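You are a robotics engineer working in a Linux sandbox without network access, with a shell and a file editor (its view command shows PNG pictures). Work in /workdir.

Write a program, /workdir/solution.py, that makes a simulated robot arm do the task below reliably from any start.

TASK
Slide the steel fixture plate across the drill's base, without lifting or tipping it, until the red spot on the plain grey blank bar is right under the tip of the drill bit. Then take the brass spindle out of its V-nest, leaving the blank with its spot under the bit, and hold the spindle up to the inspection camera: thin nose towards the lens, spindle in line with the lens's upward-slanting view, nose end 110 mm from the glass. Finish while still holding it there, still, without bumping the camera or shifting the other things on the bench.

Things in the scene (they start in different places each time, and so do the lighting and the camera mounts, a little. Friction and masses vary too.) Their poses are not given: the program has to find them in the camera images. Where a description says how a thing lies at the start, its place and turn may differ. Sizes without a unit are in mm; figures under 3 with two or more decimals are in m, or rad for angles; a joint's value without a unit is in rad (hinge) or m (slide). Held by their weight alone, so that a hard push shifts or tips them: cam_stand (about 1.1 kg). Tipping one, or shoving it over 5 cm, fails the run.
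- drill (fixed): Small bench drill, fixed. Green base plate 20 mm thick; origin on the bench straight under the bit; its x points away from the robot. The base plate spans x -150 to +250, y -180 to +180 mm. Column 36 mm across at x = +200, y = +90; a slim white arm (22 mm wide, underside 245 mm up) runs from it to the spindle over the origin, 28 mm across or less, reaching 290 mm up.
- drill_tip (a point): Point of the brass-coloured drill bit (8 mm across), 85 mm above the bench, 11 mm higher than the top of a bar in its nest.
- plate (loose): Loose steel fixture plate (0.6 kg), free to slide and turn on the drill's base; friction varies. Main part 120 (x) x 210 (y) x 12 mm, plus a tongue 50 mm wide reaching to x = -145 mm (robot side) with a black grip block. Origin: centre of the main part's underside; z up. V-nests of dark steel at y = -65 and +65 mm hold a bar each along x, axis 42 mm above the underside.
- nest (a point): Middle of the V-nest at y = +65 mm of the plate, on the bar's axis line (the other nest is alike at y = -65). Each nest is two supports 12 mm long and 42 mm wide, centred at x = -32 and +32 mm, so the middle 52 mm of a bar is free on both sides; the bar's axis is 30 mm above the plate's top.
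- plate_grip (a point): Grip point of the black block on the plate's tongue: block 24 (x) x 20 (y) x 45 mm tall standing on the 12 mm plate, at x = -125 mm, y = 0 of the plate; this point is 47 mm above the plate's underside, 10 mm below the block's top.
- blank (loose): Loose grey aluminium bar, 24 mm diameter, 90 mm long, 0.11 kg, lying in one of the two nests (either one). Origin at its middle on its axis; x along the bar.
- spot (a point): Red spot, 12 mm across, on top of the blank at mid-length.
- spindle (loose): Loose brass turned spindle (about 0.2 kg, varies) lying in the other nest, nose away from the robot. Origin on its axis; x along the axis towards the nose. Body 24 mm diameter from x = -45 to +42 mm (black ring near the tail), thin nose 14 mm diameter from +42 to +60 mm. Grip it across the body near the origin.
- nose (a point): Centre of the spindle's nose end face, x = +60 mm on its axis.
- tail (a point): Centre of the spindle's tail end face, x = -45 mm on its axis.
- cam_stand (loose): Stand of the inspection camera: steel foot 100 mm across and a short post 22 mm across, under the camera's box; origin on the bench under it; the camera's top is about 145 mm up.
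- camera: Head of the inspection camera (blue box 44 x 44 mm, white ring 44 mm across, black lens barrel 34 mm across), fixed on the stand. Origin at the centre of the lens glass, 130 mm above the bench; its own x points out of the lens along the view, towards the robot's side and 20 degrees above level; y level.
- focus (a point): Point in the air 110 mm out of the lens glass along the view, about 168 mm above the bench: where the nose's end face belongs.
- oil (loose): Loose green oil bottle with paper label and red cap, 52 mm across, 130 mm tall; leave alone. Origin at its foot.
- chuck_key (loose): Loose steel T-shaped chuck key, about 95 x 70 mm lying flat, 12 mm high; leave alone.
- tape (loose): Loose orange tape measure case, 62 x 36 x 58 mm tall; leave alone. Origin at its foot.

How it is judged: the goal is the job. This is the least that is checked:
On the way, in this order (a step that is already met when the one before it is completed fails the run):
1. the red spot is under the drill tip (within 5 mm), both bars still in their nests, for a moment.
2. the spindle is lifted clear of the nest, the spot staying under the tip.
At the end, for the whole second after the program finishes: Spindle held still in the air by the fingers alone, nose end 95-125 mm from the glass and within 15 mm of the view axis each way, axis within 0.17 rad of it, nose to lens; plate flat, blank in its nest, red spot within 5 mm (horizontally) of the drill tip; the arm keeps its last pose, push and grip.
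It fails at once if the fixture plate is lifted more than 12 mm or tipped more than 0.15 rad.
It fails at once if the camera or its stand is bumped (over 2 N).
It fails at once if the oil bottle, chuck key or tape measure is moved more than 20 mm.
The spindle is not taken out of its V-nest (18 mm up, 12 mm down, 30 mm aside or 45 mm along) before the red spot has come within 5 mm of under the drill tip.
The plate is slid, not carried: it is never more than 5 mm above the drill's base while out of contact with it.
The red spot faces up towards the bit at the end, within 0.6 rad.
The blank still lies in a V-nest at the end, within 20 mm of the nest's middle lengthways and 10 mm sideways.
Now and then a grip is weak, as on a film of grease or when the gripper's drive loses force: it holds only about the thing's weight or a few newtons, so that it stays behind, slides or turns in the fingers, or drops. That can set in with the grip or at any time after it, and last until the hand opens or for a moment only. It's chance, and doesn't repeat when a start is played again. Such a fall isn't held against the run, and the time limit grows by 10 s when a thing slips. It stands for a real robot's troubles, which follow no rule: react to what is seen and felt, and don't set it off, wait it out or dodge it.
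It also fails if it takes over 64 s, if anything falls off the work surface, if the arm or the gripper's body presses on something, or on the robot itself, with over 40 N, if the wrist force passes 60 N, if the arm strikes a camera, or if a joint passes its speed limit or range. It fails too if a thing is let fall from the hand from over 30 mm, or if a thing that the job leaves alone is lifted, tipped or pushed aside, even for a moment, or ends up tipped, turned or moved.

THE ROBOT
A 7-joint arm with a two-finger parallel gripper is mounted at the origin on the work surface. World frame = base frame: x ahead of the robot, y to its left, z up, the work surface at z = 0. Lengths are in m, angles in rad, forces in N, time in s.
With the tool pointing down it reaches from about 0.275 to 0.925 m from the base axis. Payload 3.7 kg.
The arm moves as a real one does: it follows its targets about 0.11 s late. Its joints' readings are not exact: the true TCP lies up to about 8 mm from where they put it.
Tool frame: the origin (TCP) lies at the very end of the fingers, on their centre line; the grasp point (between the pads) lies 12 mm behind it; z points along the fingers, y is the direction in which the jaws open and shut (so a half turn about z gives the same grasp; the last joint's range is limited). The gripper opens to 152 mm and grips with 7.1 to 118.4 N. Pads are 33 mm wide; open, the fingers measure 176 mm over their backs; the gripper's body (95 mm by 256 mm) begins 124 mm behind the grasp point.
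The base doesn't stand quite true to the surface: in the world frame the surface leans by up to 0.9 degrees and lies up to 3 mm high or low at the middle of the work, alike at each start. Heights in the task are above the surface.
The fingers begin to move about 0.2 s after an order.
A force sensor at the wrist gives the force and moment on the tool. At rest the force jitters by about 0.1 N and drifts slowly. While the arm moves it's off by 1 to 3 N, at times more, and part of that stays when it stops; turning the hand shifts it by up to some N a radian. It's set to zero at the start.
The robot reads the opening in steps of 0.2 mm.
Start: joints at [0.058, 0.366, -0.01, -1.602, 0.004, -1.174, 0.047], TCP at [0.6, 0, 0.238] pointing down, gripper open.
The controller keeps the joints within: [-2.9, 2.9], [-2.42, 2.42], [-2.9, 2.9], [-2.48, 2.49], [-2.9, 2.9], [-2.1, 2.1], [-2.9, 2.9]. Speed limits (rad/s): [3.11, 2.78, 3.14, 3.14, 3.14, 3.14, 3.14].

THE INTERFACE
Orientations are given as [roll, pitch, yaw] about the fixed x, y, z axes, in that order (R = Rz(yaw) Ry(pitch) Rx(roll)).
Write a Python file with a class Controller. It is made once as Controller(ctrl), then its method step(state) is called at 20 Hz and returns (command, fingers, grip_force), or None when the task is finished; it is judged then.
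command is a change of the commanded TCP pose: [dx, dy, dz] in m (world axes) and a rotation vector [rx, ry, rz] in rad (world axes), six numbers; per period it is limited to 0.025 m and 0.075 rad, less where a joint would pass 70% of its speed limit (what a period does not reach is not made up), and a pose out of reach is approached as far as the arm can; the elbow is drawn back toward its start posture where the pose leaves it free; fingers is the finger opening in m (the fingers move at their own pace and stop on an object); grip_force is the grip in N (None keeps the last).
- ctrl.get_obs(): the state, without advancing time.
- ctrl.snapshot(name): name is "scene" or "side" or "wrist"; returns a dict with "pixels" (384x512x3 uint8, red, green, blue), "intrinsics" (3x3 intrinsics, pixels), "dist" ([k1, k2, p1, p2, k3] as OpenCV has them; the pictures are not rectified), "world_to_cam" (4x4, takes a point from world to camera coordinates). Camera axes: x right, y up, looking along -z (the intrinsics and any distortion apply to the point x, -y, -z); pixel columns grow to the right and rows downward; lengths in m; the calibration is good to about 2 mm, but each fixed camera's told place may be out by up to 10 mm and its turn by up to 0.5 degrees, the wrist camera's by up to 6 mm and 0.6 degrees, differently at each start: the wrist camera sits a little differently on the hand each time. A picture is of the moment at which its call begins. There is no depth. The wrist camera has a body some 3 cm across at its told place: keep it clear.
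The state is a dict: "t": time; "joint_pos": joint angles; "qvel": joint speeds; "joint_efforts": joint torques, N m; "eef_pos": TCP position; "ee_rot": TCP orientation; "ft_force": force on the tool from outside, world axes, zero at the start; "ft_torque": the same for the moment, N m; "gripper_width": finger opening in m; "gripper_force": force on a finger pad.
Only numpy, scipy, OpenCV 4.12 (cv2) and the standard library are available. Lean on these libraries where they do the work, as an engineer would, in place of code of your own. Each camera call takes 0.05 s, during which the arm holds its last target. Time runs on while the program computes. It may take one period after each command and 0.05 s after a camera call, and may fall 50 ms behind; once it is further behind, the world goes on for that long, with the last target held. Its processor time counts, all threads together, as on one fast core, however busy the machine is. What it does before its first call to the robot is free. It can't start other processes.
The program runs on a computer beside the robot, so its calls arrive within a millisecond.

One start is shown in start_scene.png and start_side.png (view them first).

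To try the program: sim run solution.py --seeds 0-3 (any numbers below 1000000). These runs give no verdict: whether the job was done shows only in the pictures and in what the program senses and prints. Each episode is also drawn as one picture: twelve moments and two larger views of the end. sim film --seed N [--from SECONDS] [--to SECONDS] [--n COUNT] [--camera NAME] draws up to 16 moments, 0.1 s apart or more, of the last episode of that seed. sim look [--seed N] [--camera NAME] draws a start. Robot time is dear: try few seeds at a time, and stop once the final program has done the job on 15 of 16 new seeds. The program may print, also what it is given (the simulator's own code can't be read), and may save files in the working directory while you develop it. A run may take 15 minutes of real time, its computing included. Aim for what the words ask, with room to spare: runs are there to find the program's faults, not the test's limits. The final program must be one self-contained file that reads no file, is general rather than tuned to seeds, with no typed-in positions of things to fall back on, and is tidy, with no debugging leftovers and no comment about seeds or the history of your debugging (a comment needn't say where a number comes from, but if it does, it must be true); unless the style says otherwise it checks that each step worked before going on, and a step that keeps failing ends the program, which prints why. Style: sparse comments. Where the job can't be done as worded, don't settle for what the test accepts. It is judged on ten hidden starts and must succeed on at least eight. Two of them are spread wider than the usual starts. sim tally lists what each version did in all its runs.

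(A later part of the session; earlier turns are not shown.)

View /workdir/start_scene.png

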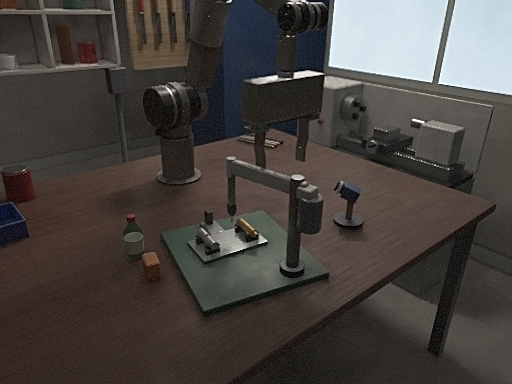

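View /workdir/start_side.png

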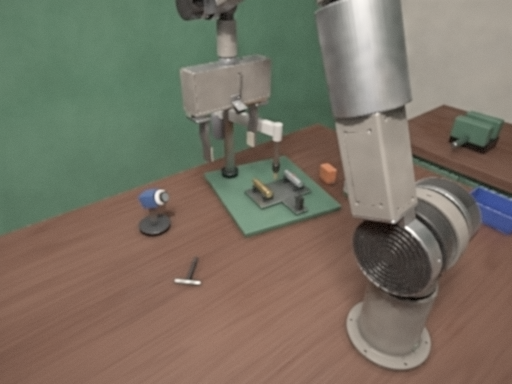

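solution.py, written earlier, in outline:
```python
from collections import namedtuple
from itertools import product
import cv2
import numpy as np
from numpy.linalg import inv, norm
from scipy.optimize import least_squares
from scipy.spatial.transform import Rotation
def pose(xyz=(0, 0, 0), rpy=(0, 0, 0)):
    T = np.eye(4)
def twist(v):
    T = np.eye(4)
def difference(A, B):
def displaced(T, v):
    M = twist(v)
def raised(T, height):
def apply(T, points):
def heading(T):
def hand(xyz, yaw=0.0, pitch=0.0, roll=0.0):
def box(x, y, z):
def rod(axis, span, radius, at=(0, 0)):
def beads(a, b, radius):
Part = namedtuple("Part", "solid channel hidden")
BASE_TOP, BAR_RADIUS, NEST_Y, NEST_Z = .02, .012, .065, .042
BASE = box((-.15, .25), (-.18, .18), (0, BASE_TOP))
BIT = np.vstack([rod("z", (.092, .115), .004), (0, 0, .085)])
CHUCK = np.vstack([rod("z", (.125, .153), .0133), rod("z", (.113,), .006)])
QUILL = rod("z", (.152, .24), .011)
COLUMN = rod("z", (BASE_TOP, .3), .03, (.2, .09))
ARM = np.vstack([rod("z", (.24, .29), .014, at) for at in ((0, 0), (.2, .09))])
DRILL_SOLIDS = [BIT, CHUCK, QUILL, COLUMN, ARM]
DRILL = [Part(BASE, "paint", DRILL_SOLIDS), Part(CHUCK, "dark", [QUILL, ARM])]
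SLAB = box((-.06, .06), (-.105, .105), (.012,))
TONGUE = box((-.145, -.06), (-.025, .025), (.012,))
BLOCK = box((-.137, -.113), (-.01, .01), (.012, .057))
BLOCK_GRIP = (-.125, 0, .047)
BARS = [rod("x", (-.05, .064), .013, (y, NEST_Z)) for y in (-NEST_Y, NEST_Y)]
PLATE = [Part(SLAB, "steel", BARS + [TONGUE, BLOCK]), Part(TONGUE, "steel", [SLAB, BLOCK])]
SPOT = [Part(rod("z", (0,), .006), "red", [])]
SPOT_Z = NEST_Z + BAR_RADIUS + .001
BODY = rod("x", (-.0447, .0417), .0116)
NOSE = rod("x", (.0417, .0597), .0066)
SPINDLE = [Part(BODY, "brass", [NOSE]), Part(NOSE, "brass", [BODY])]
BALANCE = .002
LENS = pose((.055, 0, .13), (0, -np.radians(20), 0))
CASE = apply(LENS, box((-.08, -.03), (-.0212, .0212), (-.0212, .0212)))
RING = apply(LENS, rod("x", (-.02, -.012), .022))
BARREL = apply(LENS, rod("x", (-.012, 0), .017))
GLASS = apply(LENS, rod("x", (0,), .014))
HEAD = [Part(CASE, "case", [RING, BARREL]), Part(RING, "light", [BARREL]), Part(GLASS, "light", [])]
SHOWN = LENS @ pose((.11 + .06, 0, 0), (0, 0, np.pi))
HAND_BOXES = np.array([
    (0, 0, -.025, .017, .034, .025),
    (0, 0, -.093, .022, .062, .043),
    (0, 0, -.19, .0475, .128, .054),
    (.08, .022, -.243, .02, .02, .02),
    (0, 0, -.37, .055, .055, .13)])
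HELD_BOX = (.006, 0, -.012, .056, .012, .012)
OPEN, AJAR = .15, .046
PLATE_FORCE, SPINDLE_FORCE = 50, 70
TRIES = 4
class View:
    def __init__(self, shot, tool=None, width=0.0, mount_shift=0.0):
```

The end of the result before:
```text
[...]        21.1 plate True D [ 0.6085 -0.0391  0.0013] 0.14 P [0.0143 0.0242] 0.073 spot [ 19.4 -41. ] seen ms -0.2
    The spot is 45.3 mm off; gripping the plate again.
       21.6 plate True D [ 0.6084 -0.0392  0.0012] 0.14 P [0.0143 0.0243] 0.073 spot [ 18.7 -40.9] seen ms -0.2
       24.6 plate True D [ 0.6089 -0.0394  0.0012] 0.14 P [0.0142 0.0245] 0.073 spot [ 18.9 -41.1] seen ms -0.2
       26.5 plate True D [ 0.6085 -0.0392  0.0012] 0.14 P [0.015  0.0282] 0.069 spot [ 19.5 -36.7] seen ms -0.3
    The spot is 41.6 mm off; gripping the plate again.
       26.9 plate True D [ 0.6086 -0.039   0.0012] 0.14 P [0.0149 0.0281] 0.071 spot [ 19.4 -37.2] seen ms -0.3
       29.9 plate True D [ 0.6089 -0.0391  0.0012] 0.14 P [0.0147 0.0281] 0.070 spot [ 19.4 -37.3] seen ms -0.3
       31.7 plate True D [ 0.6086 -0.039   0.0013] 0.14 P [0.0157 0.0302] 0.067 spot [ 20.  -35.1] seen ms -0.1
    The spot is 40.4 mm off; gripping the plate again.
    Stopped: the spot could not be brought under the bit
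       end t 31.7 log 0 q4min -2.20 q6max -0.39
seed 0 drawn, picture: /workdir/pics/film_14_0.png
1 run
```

```bash
cd /workdir; cat > tr.py <<'E'
import pickle,sys
from solution import *
np.set_printoptions(precision=1,suppress=True,linewidth=200,floatmode='fixed')
sh,log=pickle.load(open(f'd/r{int(sys.argv[1]):03d}.pkl','rb')); a,b=map(float,sys.argv[2:4]); n=int(sys.argv[4]) if len(sys.argv)>4 else 1
for st,T,w,o,f in log[::n]:
    if a<=st['t']<=b:
        print('%.2f'%st['t'],T[:3,3]*1e3,'err',difference(T,pose(st['eef_pos'],st['ee_rot']))*1e3,'F',st['ft_force'],'M',st['ft_torque'],'w %.1f/%.1f g %.1f'%(st['gripper_width']*1e3,o*1e3,st['gripper_force']),'/'.join(w[-4:-1]))
E
python3 tr.py 0 10.3 15.5
```

View /workdir/pics/film_14_0.png

```text
10.32 [474.2 -48.2 143.7] err [-14.3  -8.8  41.1  -3.4 -21.5 -19.9] F [-1.3 -1.1  1.8] M [-0.1  0.5 -0.0] w 125.5/46.0 g 0.0 align_plate/travel/move
10.37 [479.9 -45.9 131.4] err [-15.0  -8.9  42.5  -3.3 -21.2 -20.9] F [-0.5 -1.4  0.1] M [-0.1  0.5 -0.0] w 114.5/46.0 g 0.0 align_plate/travel/move
10.42 [485.1 -43.9 120.4] err [-14.7  -8.7  41.1  -3.4 -19.5 -20.2] F [-0.6  0.6  1.2] M [-0.1  0.5 -0.0] w 103.3/46.0 g 0.0 align_plate/travel/move
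10.47 [489.2 -42.2 111.4] err [-13.4  -8.0  37.1  -3.7 -16.8 -17.9] F [ 0.8  0.9 -0.4] M [-0.1  0.5 -0.0] w 92.0/46.0 g 0.0 align_plate/travel/move
10.52 [492.3 -41.0 104.9] err [-11.3  -7.0  30.8  -4.1 -13.2 -14.3] F [ 0.4 -0.6 -0.7] M [-0.1  0.4 -0.0] w 80.8/46.0 g 0.0 align_plate/travel/move
10.57 [494.1 -40.3 100.9] err [-8.6 -5.7 23.2 -4.5 -9.3 -9.7] F [ 0.6 -0.5 -1.3] M [-0.1  0.4 -0.0] w 69.4/46.0 g 0.0 align_plate/travel/move
10.62 [494.9 -40.0  99.3] err [-5.8 -4.3 15.2 -4.8 -5.3 -4.8] F [ 1.3 -0.7 -2.1] M [-0.0  0.4 -0.0] w 58.1/46.0 g 0.0 align_plate/travel/move
10.67 [495.0 -39.9  99.0] err [-3.4 -3.0  8.2 -4.9 -2.0 -0.6] F [ 1.5 -0.5 -0.6] M [-0.0  0.4  0.0] w 50.3/46.0 g 0.0 align_plate/travel/move
10.72 [495.0 -39.9  99.0] err [-1.9 -1.9  3.5 -4.3  0.3  1.7] F [ 0.5  0.0 -0.6] M [-0.0  0.4  0.0] w 47.5/46.0 g 0.0 align_plate/settle/wait
10.77 [495.0 -39.9  99.0] err [-1.1 -1.3  1.3 -3.6  1.1  2.4] F [-0.5  0.1 -1.0] M [-0.0  0.4  0.0] w 46.5/46.0 g 0.0 align_plate/settle/wait
10.82 [495.0 -39.9  99.0] err [-0.5 -1.1  0.8 -3.1  0.4  2.3] F [-0.5 -0.1 -0.3] M [-0.1  0.4 -0.0] w 46.1/46.0 g 0.0 align_plate/settle/wait
10.87 [495.0 -39.9  99.0] err [-0.2 -1.0  0.9 -2.8 -0.4  1.9] F [-0.8  0.0 -0.0] M [-0.1  0.5  0.0] w 46.1/46.0 g 0.0 align_plate/settle/wait
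10.92 [495.0 -39.9  98.9] err [-0.1 -1.0  0.9 -2.5 -0.7  1.5] F [-0.5  0.1  0.1] M [-0.1  0.5 -0.0] w 46.1/46.0 g 0.0 job/align_plate/lower
11.02 [495.0 -39.9  98.7] err [ 0.1 -0.7  1.1 -2.0 -1.0  1.3] F [-0.4  0.1  0.1] M [-0.1  0.4  0.0] w 46.1/46.0 g 0.0 job/align_plate/lower
11.07 [495.0 -39.9  98.2] err [ 0.1 -0.6  1.7 -1.9 -1.1  1.4] F [-0.4  0.2 -0.1] M [-0.1  0.5 -0.0] w 46.1/46.0 g 0.0 job/align_plate/lower
11.12 [495.1 -39.9  97.2] err [ 0.3 -0.5  2.7 -1.7 -1.5  1.3] F [-0.9 -0.1 -0.0] M [-0.1  0.5  0.0] w 46.1/46.0 g 0.0 job/align_plate/lower
11.17 [495.1 -40.0  95.7] err [ 0.7 -0.4  4.2 -1.6 -2.3  1.1] F [-1.2  0.3 -0.2] M [-0.1  0.5  0.0] w 46.1/46.0 g 0.0 job/align_plate/lower
11.22 [495.1 -40.0  93.8] err [ 1.2 -0.3  6.1 -1.5 -3.9  0.5] F [-0.3  0.4  0.5] M [-0.1  0.4 -0.0] w 46.1/46.0 g 0.0 job/align_plate/lower
11.27 [495.2 -40.1  91.4] err [ 1.1 -0.3  7.6 -1.5 -4.2  0.8] F [-0.8  0.1  0.9] M [-0.1  0.5  0.0] w 46.1/46.0 g 0.0 job/align_plate/lower
11.32 [495.2 -40.1  88.5] err [ 0.8 -0.2  8.7 -1.4 -3.6  0.7] F [-0.9 -0.3  0.6] M [-0.1  0.5  0.0] w 46.1/46.0 g 0.0 job/align_plate/lower
11.37 [495.3 -40.2  85.3] err [ 0.5 -0.1  9.6 -1.4 -2.9  0.6] F [-0.7 -0.2  0.5] M [-0.1  0.5  0.0] w 46.1/46.0 g 0.0 job/align_plate/lower
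11.42 [495.3 -40.3  81.9] err [ 0.3 -0.1 10.3 -1.4 -2.2  0.5] F [-0.4 -0.7 -0.4] M [-0.1  0.4 -0.0] w 46.1/46.0 g 0.0 job/align_plate/lower
11.47 [495.4 -40.3  78.2] err [ 0.2 -0.1 10.7 -1.4 -1.5  0.4] F [-0.4 -0.2 -0.6] M [-0.1  0.4  0.0] w 46.1/46.0 g 0.0 job/align_plate/lower
11.52 [495.5 -40.4  74.6] err [-0.0 -0.1 10.8 -1.4 -0.8  0.4] F [-0.5 -0.1 -0.3] M [-0.1  0.4  0.0] w 46.1/46.0 g 0.0 job/align_plate/lower
11.57 [495.6 -40.5  70.9] err [-0.2 -0.1 10.8 -1.4 -0.2  0.3] F [-0.7  0.3  0.2] M [-0.1  0.4  0.0] w 46.1/46.0 g 0.0 job/align_plate/lower
11.62 [495.6 -40.5  67.5] err [-0.3 -0.1 10.4 -1.4  0.3  0.2] F [-0.9 -0.3  0.4] M [-0.1  0.4 -0.0] w 46.1/46.0 g 0.0 job/align_plate/lower
11.67 [495.7 -40.6  64.3] err [-0.4 -0.2  9.8 -1.4  0.7  0.2] F [-0.4 -0.5  0.5] M [-0.1  0.4  0.0] w 46.1/46.0 g 0.0 job/align_plate/lower
11.72 [495.7 -40.7  61.4] err [-0.5 -0.2  8.9 -1.3  1.0  0.2] F [-0.3 -0.6  0.3] M [-0.1  0.4 -0.0] w 46.1/46.0 g 0.0 job/align_plate/lower
11.77 [495.8 -40.7  59.0] err [-0.5 -0.2  7.8 -1.3  1.2  0.2] F [-0.6 -0.5  0.1] M [-0.1  0.4  0.0] w 46.1/46.0 g 0.0 job/align_plate/lower
11.82 [495.8 -40.8  57.1] err [-0.6 -0.2  6.6 -1.3  1.4  0.2] F [-0.8 -0.3  0.0] M [-0.1  0.4 -0.0] w 46.1/46.0 g 0.0 job/align_plate/lower
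11.87 [495.8 -40.8  55.6] err [-0.6 -0.3  5.2 -1.2  1.6  0.2] F [-1.1 -0.1 -0.3] M [-0.1  0.4  0.0] w 46.1/46.0 g 0.0 job/align_plate/lower
11.92 [495.9 -40.8  54.6] err [-0.5 -0.3  3.8 -1.1  1.6  0.3] F [0.4 0.0 0.2] M [-0.1  0.4 -0.0] w 46.1/46.0 g 0.0 job/align_plate/lower
11.97 [495.9 -40.8  54.1] err [-0.5 -0.3  2.5 -1.1  1.6  0.3] F [-0.1  0.0 -0.6] M [-0.1  0.4 -0.0] w 46.1/46.0 g 0.0 job/align_plate/lower
12.02 [495.9 -40.8  53.8] err [-0.5 -0.3  1.3 -1.1  1.5  0.4] F [-0.4 -0.3 -0.6] M [-0.1  0.4  0.0] w 46.1/46.0 g 0.0 job/align_plate/lower
12.07 [495.9 -40.8  53.8] err [-0.4 -0.3  0.5 -1.0  1.4  0.4] F [-0.2 -0.0 -0.4] M [-0.1  0.4  0.0] w 46.1/46.0 g 0.0 job/align_plate/lower
12.12 [495.9 -40.8  53.8] err [-0.3 -0.4  0.0 -1.0  1.1  0.5] F [-0.2  0.1 -0.1] M [-0.1  0.4  0.0] w 46.1/46.0 g 0.0 job/align_plate/lower
12.17 [495.9 -40.8  53.8] err [-0.2 -0.3 -0.1 -1.1  0.8  0.5] F [-0.4  0.1 -0.2] M [-0.1  0.4 -0.0] w 46.1/46.0 g 0.0 job/align_plate/lower
12.22 [495.9 -40.8  53.8] err [-0.1 -0.3 -0.1 -1.1  0.5  0.6] F [-0.4  0.2  0.1] M [-0.1  0.4  0.0] w 46.1/46.0 g 0.0 job/align_plate/lower
12.27 [495.9 -40.8  53.8] err [-0.1 -0.3 -0.1 -1.1  0.4  0.6] F [-0.5  0.1  0.1] M [-0.1  0.4 -0.0] w 46.1/46.0 g 0.0 align_plate/settle/wait
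12.32 [495.9 -40.8  53.8] err [-0.1 -0.3 -0.1 -1.1  0.4  0.7] F [-0.3  0.2 -0.0] M [-0.1  0.4 -0.0] w 46.1/46.0 g 0.0 align_plate/settle/wait
12.37 [495.9 -40.8  53.8] err [-0.1 -0.2 -0.1 -1.0  0.5  0.8] F [-0.3  0.3  0.0] M [-0.1  0.4 -0.0] w 46.1/46.0 g 0.0 align_plate/settle/wait
12.42 [495.9 -40.8  53.8] err [-0.1 -0.2 -0.1 -1.0  0.5  0.8] F [-0.6  0.3  0.1] M [-0.1  0.4 -0.0] w 46.1/46.0 g 0.0 align_plate/settle/wait
12.47 [495.9 -40.8  53.8] err [-0.1 -0.2 -0.1 -0.9  0.5  0.8] F [-0.5  0.4  0.2] M [-0.1  0.4  0.0] w 46.1/46.0 g 0.0 align_plate/grip/wait
12.52 [495.9 -40.8  53.8] err [-0.1 -0.2 -0.2 -0.9  0.6  0.9] F [-0.3  0.3  0.0] M [-0.1  0.4 -0.0] w 46.1/44.0 g 0.0 align_plate/grip/wait
12.57 [495.9 -40.8  53.8] err [-0.1 -0.1 -0.2 -0.8  0.6  0.8] F [-0.3  0.4  0.1] M [-0.1  0.4 -0.0] w 46.1/42.0 g 0.0 align_plate/grip/wait
12.62 [495.9 -40.8  53.8] err [-0.2 -0.1 -0.2 -0.8  0.6  0.8] F [-0.3  0.2  0.1] M [-0.1  0.4 -0.0] w 46.1/40.0 g 0.0 align_plate/grip/wait
12.67 [495.9 -40.8  53.8] err [-0.2 -0.1 -0.2 -0.8  0.6  0.8] F [-0.5  0.2  0.2] M [-0.1  0.4  0.0] w 46.1/38.0 g 0.0 align_plate/grip/wait
12.72 [495.9 -40.8  53.8] err [-0.2 -0.1 -0.2 -0.7  0.7  0.8] F [-0.4  0.3  0.0] M [-0.1  0.4 -0.0] w 46.1/36.0 g 0.0 align_plate/grip/wait
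12.77 [495.9 -40.8  53.8] err [-0.2 -0.1 -0.2 -0.7  0.7  0.8] F [-0.3  0.2  0.2] M [-0.1  0.4 -0.0] w 44.7/34.0 g 0.0 align_plate/grip/wait
12.82 [495.9 -40.8  53.8] err [-0.2 -0.1 -0.3 -0.6  0.7  0.8] F [-0.3  0.2 -0.0] M [-0.1  0.4 -0.0] w 43.0/32.0 g 0.0 align_plate/grip/wait
12.87 [495.9 -40.8  53.8] err [-0.2 -0.1 -0.3 -0.6  0.7  0.8] F [-0.3  0.2  0.2] M [-0.1  0.4  0.0] w 41.0/30.0 g 0.0 align_plate/grip/wait
12.92 [495.9 -40.8  53.8] err [-0.2 -0.1 -0.3 -0.6  0.7  0.8] F [-0.3  0.2  0.1] M [-0.1  0.4 -0.0] w 39.0/28.0 g 0.0 align_plate/grip/wait
12.97 [495.9 -40.8  53.8] err [-0.2 -0.0 -0.3 -0.5  0.7  0.8] F [-0.3  0.1  0.3] M [-0.1  0.4 -0.0] w 37.1/26.0 g 0.0 align_plate/grip/wait
13.02 [495.9 -40.8  53.8] err [-0.2 -0.0 -0.3 -0.5  0.8  0.9] F [-0.1  0.2  0.2] M [-0.1  0.4 -0.0] w 35.1/24.0 g 0.0 align_plate/grip/wait
13.07 [495.9 -40.8  53.8] err [-0.2 -0.0 -0.3 -0.3  0.8  0.2] F [-0.1  0.3  0.2] M [-0.1  0.4  0.0] w 33.1/22.0 g 0.0 align_plate/grip/wait
13.12 [495.9 -40.8  53.8] err [-0.2 -0.0 -0.3 -0.2  0.8 -0.1] F [-0.2  0.2  0.2] M [-0.1  0.4 -0.0] w 31.1/20.0 g 0.0 align_plate/grip/wait
13.17 [495.9 -40.8  53.8] err [-0.2  0.0 -0.3 -0.1  0.8 -0.3] F [-0.3  0.3  0.3] M [-0.1  0.4  0.0] w 29.0/18.0 g 0.0 align_plate/grip/wait
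13.22 [495.9 -40.8  53.8] err [-0.2  0.0 -0.4 -0.1  0.9 -0.5] F [-0.3  0.2  0.2] M [-0.1  0.4 -0.0] w 27.0/0.0 g 0.0 grip/set_fingers/wait
13.27 [495.9 -40.8  53.8] err [-0.3  0.0 -0.4  0.0  0.9 -0.7] F [-0.3  0.3  0.1] M [-0.1  0.4 -0.0] w 25.2/0.0 g 0.0 grip/set_fingers/wait
13.32 [495.9 -40.8  53.8] err [-0.3  0.1 -0.4  0.1  0.9 -0.9] F [-0.2  0.0  0.2] M [-0.1  0.4 -0.0] w 23.1/0.0 g 0.0 grip/set_fingers/wait
13.37 [495.9 -40.8  53.8] err [-0.3  0.1 -0.4  0.1  0.9 -1.0] F [-0.4  0.2  0.2] M [-0.1  0.4  0.0] w 21.1/0.0 g 0.0 grip/set_fingers/wait
13.42 [495.9 -40.8  53.8] err [-0.3  0.1 -0.4  0.2  0.9 -1.2] F [-0.9  0.2  1.6] M [-0.2  0.5 -0.1] w 20.1/0.0 g 10.0 grip/set_fingers/wait
13.47 [495.9 -40.8  53.8] err [-0.3  0.1 -0.4  0.2  1.0 -1.3] F [-1.1  0.5  2.0] M [-0.1  0.5 -0.0] w 20.1/0.0 g 10.0 grip/set_fingers/wait
13.52 [495.9 -40.8  53.8] err [-0.3  0.1 -0.4  0.3  1.0 -1.4] F [-1.5  0.5  3.0] M [-0.1  0.5 -0.0] w 20.1/0.0 g 10.0 grip/set_fingers/wait
13.57 [495.9 -40.8  53.8] err [-0.3  0.1 -0.4  0.3  1.0 -1.5] F [-1.9  0.4  3.6] M [-0.1  0.6 -0.0] w 20.1/0.0 g 10.0 grip/set_fingers/wait
13.62 [495.9 -40.8  53.8] err [-0.3  0.1 -0.4  0.4  1.0 -1.6] F [-2.1  0.4  4.3] M [-0.1  0.6 -0.0] w 20.1/0.0 g 10.0 align_plate/grip/wait
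13.67 [495.9 -40.8  53.8] err [-0.2 -0.1 -0.4 -0.3  1.0 -0.5] F [-0.1  0.3  0.6] M [-0.3  0.3 -0.0] w 19.7/0.0 g 50.0 align_plate/grip/wait
13.72 [495.9 -40.8  53.8] err [-0.2 -0.1 -0.4 -0.6  1.1 -0.1] F [-0.7  0.5  1.4] M [-0.2  0.3 -0.1] w 19.7/0.0 g 50.0 align_plate/grip/wait
13.77 [495.9 -40.8  53.8] err [-0.2 -0.2 -0.4 -0.7  1.1  0.1] F [-1.0  0.5  2.3] M [-0.2  0.4 -0.1] w 19.7/0.0 g 50.0 align_plate/grip/wait
13.82 [495.9 -40.8  53.8] err [-0.2 -0.2 -0.4 -0.8  1.1  0.2] F [-0.9  0.5  2.3] M [-0.1  0.4 -0.1] w 19.7/0.0 g 50.0 align_plate/grip/wait
13.87 [495.9 -40.8  53.8] err [-0.2 -0.2 -0.4 -0.8  1.1  0.3] F [-1.1  0.6  2.6] M [-0.1  0.4 -0.0] w 19.7/0.0 g 50.0 align_plate/grip/wait
13.92 [495.9 -40.8  53.8] err [-0.2 -0.3 -0.4 -0.9  1.2  0.4] F [-1.3  0.7  2.9] M [-0.1  0.4 -0.0] w 19.7/0.0 g 50.0 job/align_plate/slide_plate
14.02 [495.8 -40.6  53.7] err [-0.1 -0.5 -0.3 -1.0  1.2  0.7] F [-1.4  0.8  3.6] M [-0.1  0.4 -0.0] w 19.7/0.0 g 50.0 job/align_plate/slide_plate
14.07 [495.5 -40.1  53.7] err [ 0.2 -0.9 -0.3 -1.0  1.2  0.9] F [-1.5  0.8  3.8] M [-0.1  0.4 -0.0] w 19.7/0.0 g 50.0 job/align_plate/slide_plate
14.12 [495.1 -39.3  53.7] err [ 0.6 -1.8 -0.3 -1.0  1.2  1.2] F [-1.4  1.0  3.9] M [0.0 0.4 0.0] w 19.7/0.0 g 50.0 job/align_plate/slide_plate
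14.17 [494.5 -38.1  53.8] err [ 1.2 -3.0 -0.5 -0.9  1.0  1.2] F [-2.6  3.6 12.9] M [0.7 0.2 0.2] w 19.7/0.0 g 49.9 job/align_plate/slide_plate
14.22 [493.6 -36.4  54.0] err [ 2.1 -4.7 -0.7 -0.9  0.6  0.9] F [-4.8  4.8 26.9] M [1.3 0.1 0.5] w 19.7/0.0 g 49.9 job/align_plate/slide_plate
14.27 [492.5 -34.4  54.2] err [ 3.5 -6.9 -0.9 -0.9 -0.4 -0.4] F [-3.4  2.3 28.9] M [ 0.8 -0.4  0.5] w 19.7/0.0 g 49.9 job/align_plate/slide_plate
14.32 [496.2 -41.2  53.3] err [0.0 0.0 0.0 0.0 0.0 0.0] F [-5.9 -5.5 39.2] M [-1.1 -0.2 -0.1] w 19.7/0.0 g 49.9 job/align_plate/slide_plate
14.37 [496.2 -41.2  53.3] err [ 0.1  1.2  0.0 -0.0 -1.1 -1.6] F [-1.2 -3.6 25.3] M [-1.0 -0.6 -0.7] w 19.9/46.0 g 49.9 release/set_fingers/wait
14.42 [496.2 -41.2  53.3] err [ 0.2  1.5  0.0 -0.0 -1.4 -1.1] F [ 0.3  3.1 25.3] M [ 0.9 -0.9  0.3] w 19.7/46.0 g 49.9 release/set_fingers/wait
14.47 [496.2 -41.2  53.3] err [ 0.2  1.1  0.0 -0.3 -1.5 -0.2] F [ 0.3  5.4 27.1] M [ 1.7 -1.0  0.5] w 19.7/46.0 g 49.9 release/set_fingers/wait
14.52 [496.2 -41.2  53.3] err [ 0.2  0.8  0.0 -0.5 -1.5  0.3] F [ 0.1  4.8 27.2] M [ 1.5 -0.9  0.5] w 19.7/46.0 g 49.9 release/set_fingers/wait
14.57 [496.2 -41.2  53.3] err [ 0.2  0.8  0.0 -0.6 -1.6  0.7] F [ 0.1  5.0 27.3] M [ 1.5 -0.9  0.4] w 19.7/46.0 g 49.9 release/set_fingers/wait
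14.62 [496.2 -41.2  53.3] err [-0.2  0.8 -0.2 -0.6 -0.8  0.4] F [-1.0 -0.5  0.4] M [-0.1  0.5  0.0] w 24.8/46.0 g 0.0 release/set_fingers/wait
14.67 [496.2 -41.2  53.3] err [-0.4  0.8 -0.3 -0.5 -0.5  0.4] F [-3.8 -0.4 -1.3] M [-0.1  0.9  0.0] w 33.7/46.0 g 0.0 release/set_fingers/wait
14.72 [496.2 -41.2  53.3] err [-0.4  0.8 -0.3 -0.6 -0.5  0.8] F [-3.4 -0.3 -1.3] M [-0.1  0.8  0.0] w 41.6/46.0 g 0.0 release/set_fingers/wait
14.77 [496.2 -41.2  53.3] err [-0.3  0.8 -0.2 -0.7 -0.7  1.5] F [-1.5  0.5 -0.1] M [-0.0  0.6  0.0] w 44.5/46.0 g 0.0 release/set_fingers/wait
14.82 [496.2 -41.2  53.3] err [-0.2  0.8 -0.2 -0.8 -0.9  1.9] F [-0.2  0.5  0.4] M [-0.0  0.4  0.0] w 45.5/46.0 g 0.0 release/set_fingers/wait
14.87 [496.2 -41.2  53.3] err [-0.2  0.8 -0.2 -0.9 -0.9  2.2] F [0.4 0.3 0.3] M [-0.0  0.3  0.0] w 45.9/46.0 g 0.0 release/set_fingers/wait
14.92 [496.2 -41.2  53.3] err [-0.2  0.8 -0.2 -0.9 -0.9  2.4] F [ 0.3 -0.1  0.1] M [-0.1  0.4 -0.0] w 45.9/46.0 g 0.0 release/set_fingers/wait
14.97 [496.2 -41.2  53.8] err [-0.2  0.8 -0.6 -1.0 -0.9  2.6] F [-0.2  0.0  0.1] M [-0.1  0.4 -0.0] w 45.9/46.0 g 0.0 job/align_plate/move
15.02 [496.2 -41.2  56.2] err [-0.2  0.8 -3.1 -1.0 -0.9  2.6] F [-0.6 -0.1 -0.2] M [-0.1  0.5  0.0] w 46.1/46.0 g 0.0 job/align_plate/move
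15.07 [496.2 -41.2  61.5] err [-0.2  0.8 -8.4 -1.0 -0.9  2.6] F [-0.6  0.1 -0.1] M [-0.1  0.5 -0.0] w 46.1/46.0 g 0.0 job/align_plate/move
15.12 [496.2 -41.2  69.2] err [ -1.2   0.9 -16.2  -0.5   1.6   2.6] F [0.8 1.1 0.3] M [0.0 0.3 0.0] w 46.1/46.0 g 0.0 job/align_plate/move
15.17 [496.2 -41.2  78.3] err [ -4.4   0.3 -25.2   0.3   9.1   1.4] F [-1.8  1.9 -2.5] M [0.0 0.6 0.0] w 46.1/46.0 g 0.0 job/align_plate/move
15.22 [496.2 -41.2  87.5] err [ -6.6  -1.2 -31.0   0.4  14.8  -1.9] F [-1.0  0.1 -3.2] M [-0.1  0.6 -0.0] w 46.1/46.0 g 0.0 job/align_plate/move
15.27 [496.2 -41.2  95.2] err [ -6.7  -2.4 -31.9  -0.0  15.9  -4.0] F [-0.7 -0.0 -2.0] M [-0.1  0.5  0.0] w 46.1/46.0 g 0.0 job/align_plate/move
15.32 [496.2 -41.2 100.4] err [ -6.0  -3.1 -28.3  -0.3  14.4  -5.1] F [-1.3 -0.2 -1.1] M [-0.1  0.4  0.0] w 46.1/46.0 g 0.0 job/align_plate/move
15.37 [496.2 -41.2 102.9] err [ -5.0  -3.5 -21.4  -0.6  11.7  -5.5] F [ 0.2 -0.8  0.6] M [-0.1  0.4 -0.0] w 46.1/46.0 g 0.0 job/align_plate/move
15.42 [496.2 -41.2 103.3] err [ -4.0  -3.7 -13.5  -0.7   8.4  -5.6] F [-0.5 -0.5  2.9] M [-0.1  0.4 -0.0] w 46.1/46.0 g 0.0 job/align_plate/move
15.47 [496.2 -41.2 103.3] err [-3.1 -3.7 -7.3 -0.8  5.5 -5.6] F [-0.6 -0.0  1.9] M [-0.1  0.4 -0.0] w 46.1/46.0 g 0.0 align_plate/settle/wait
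```

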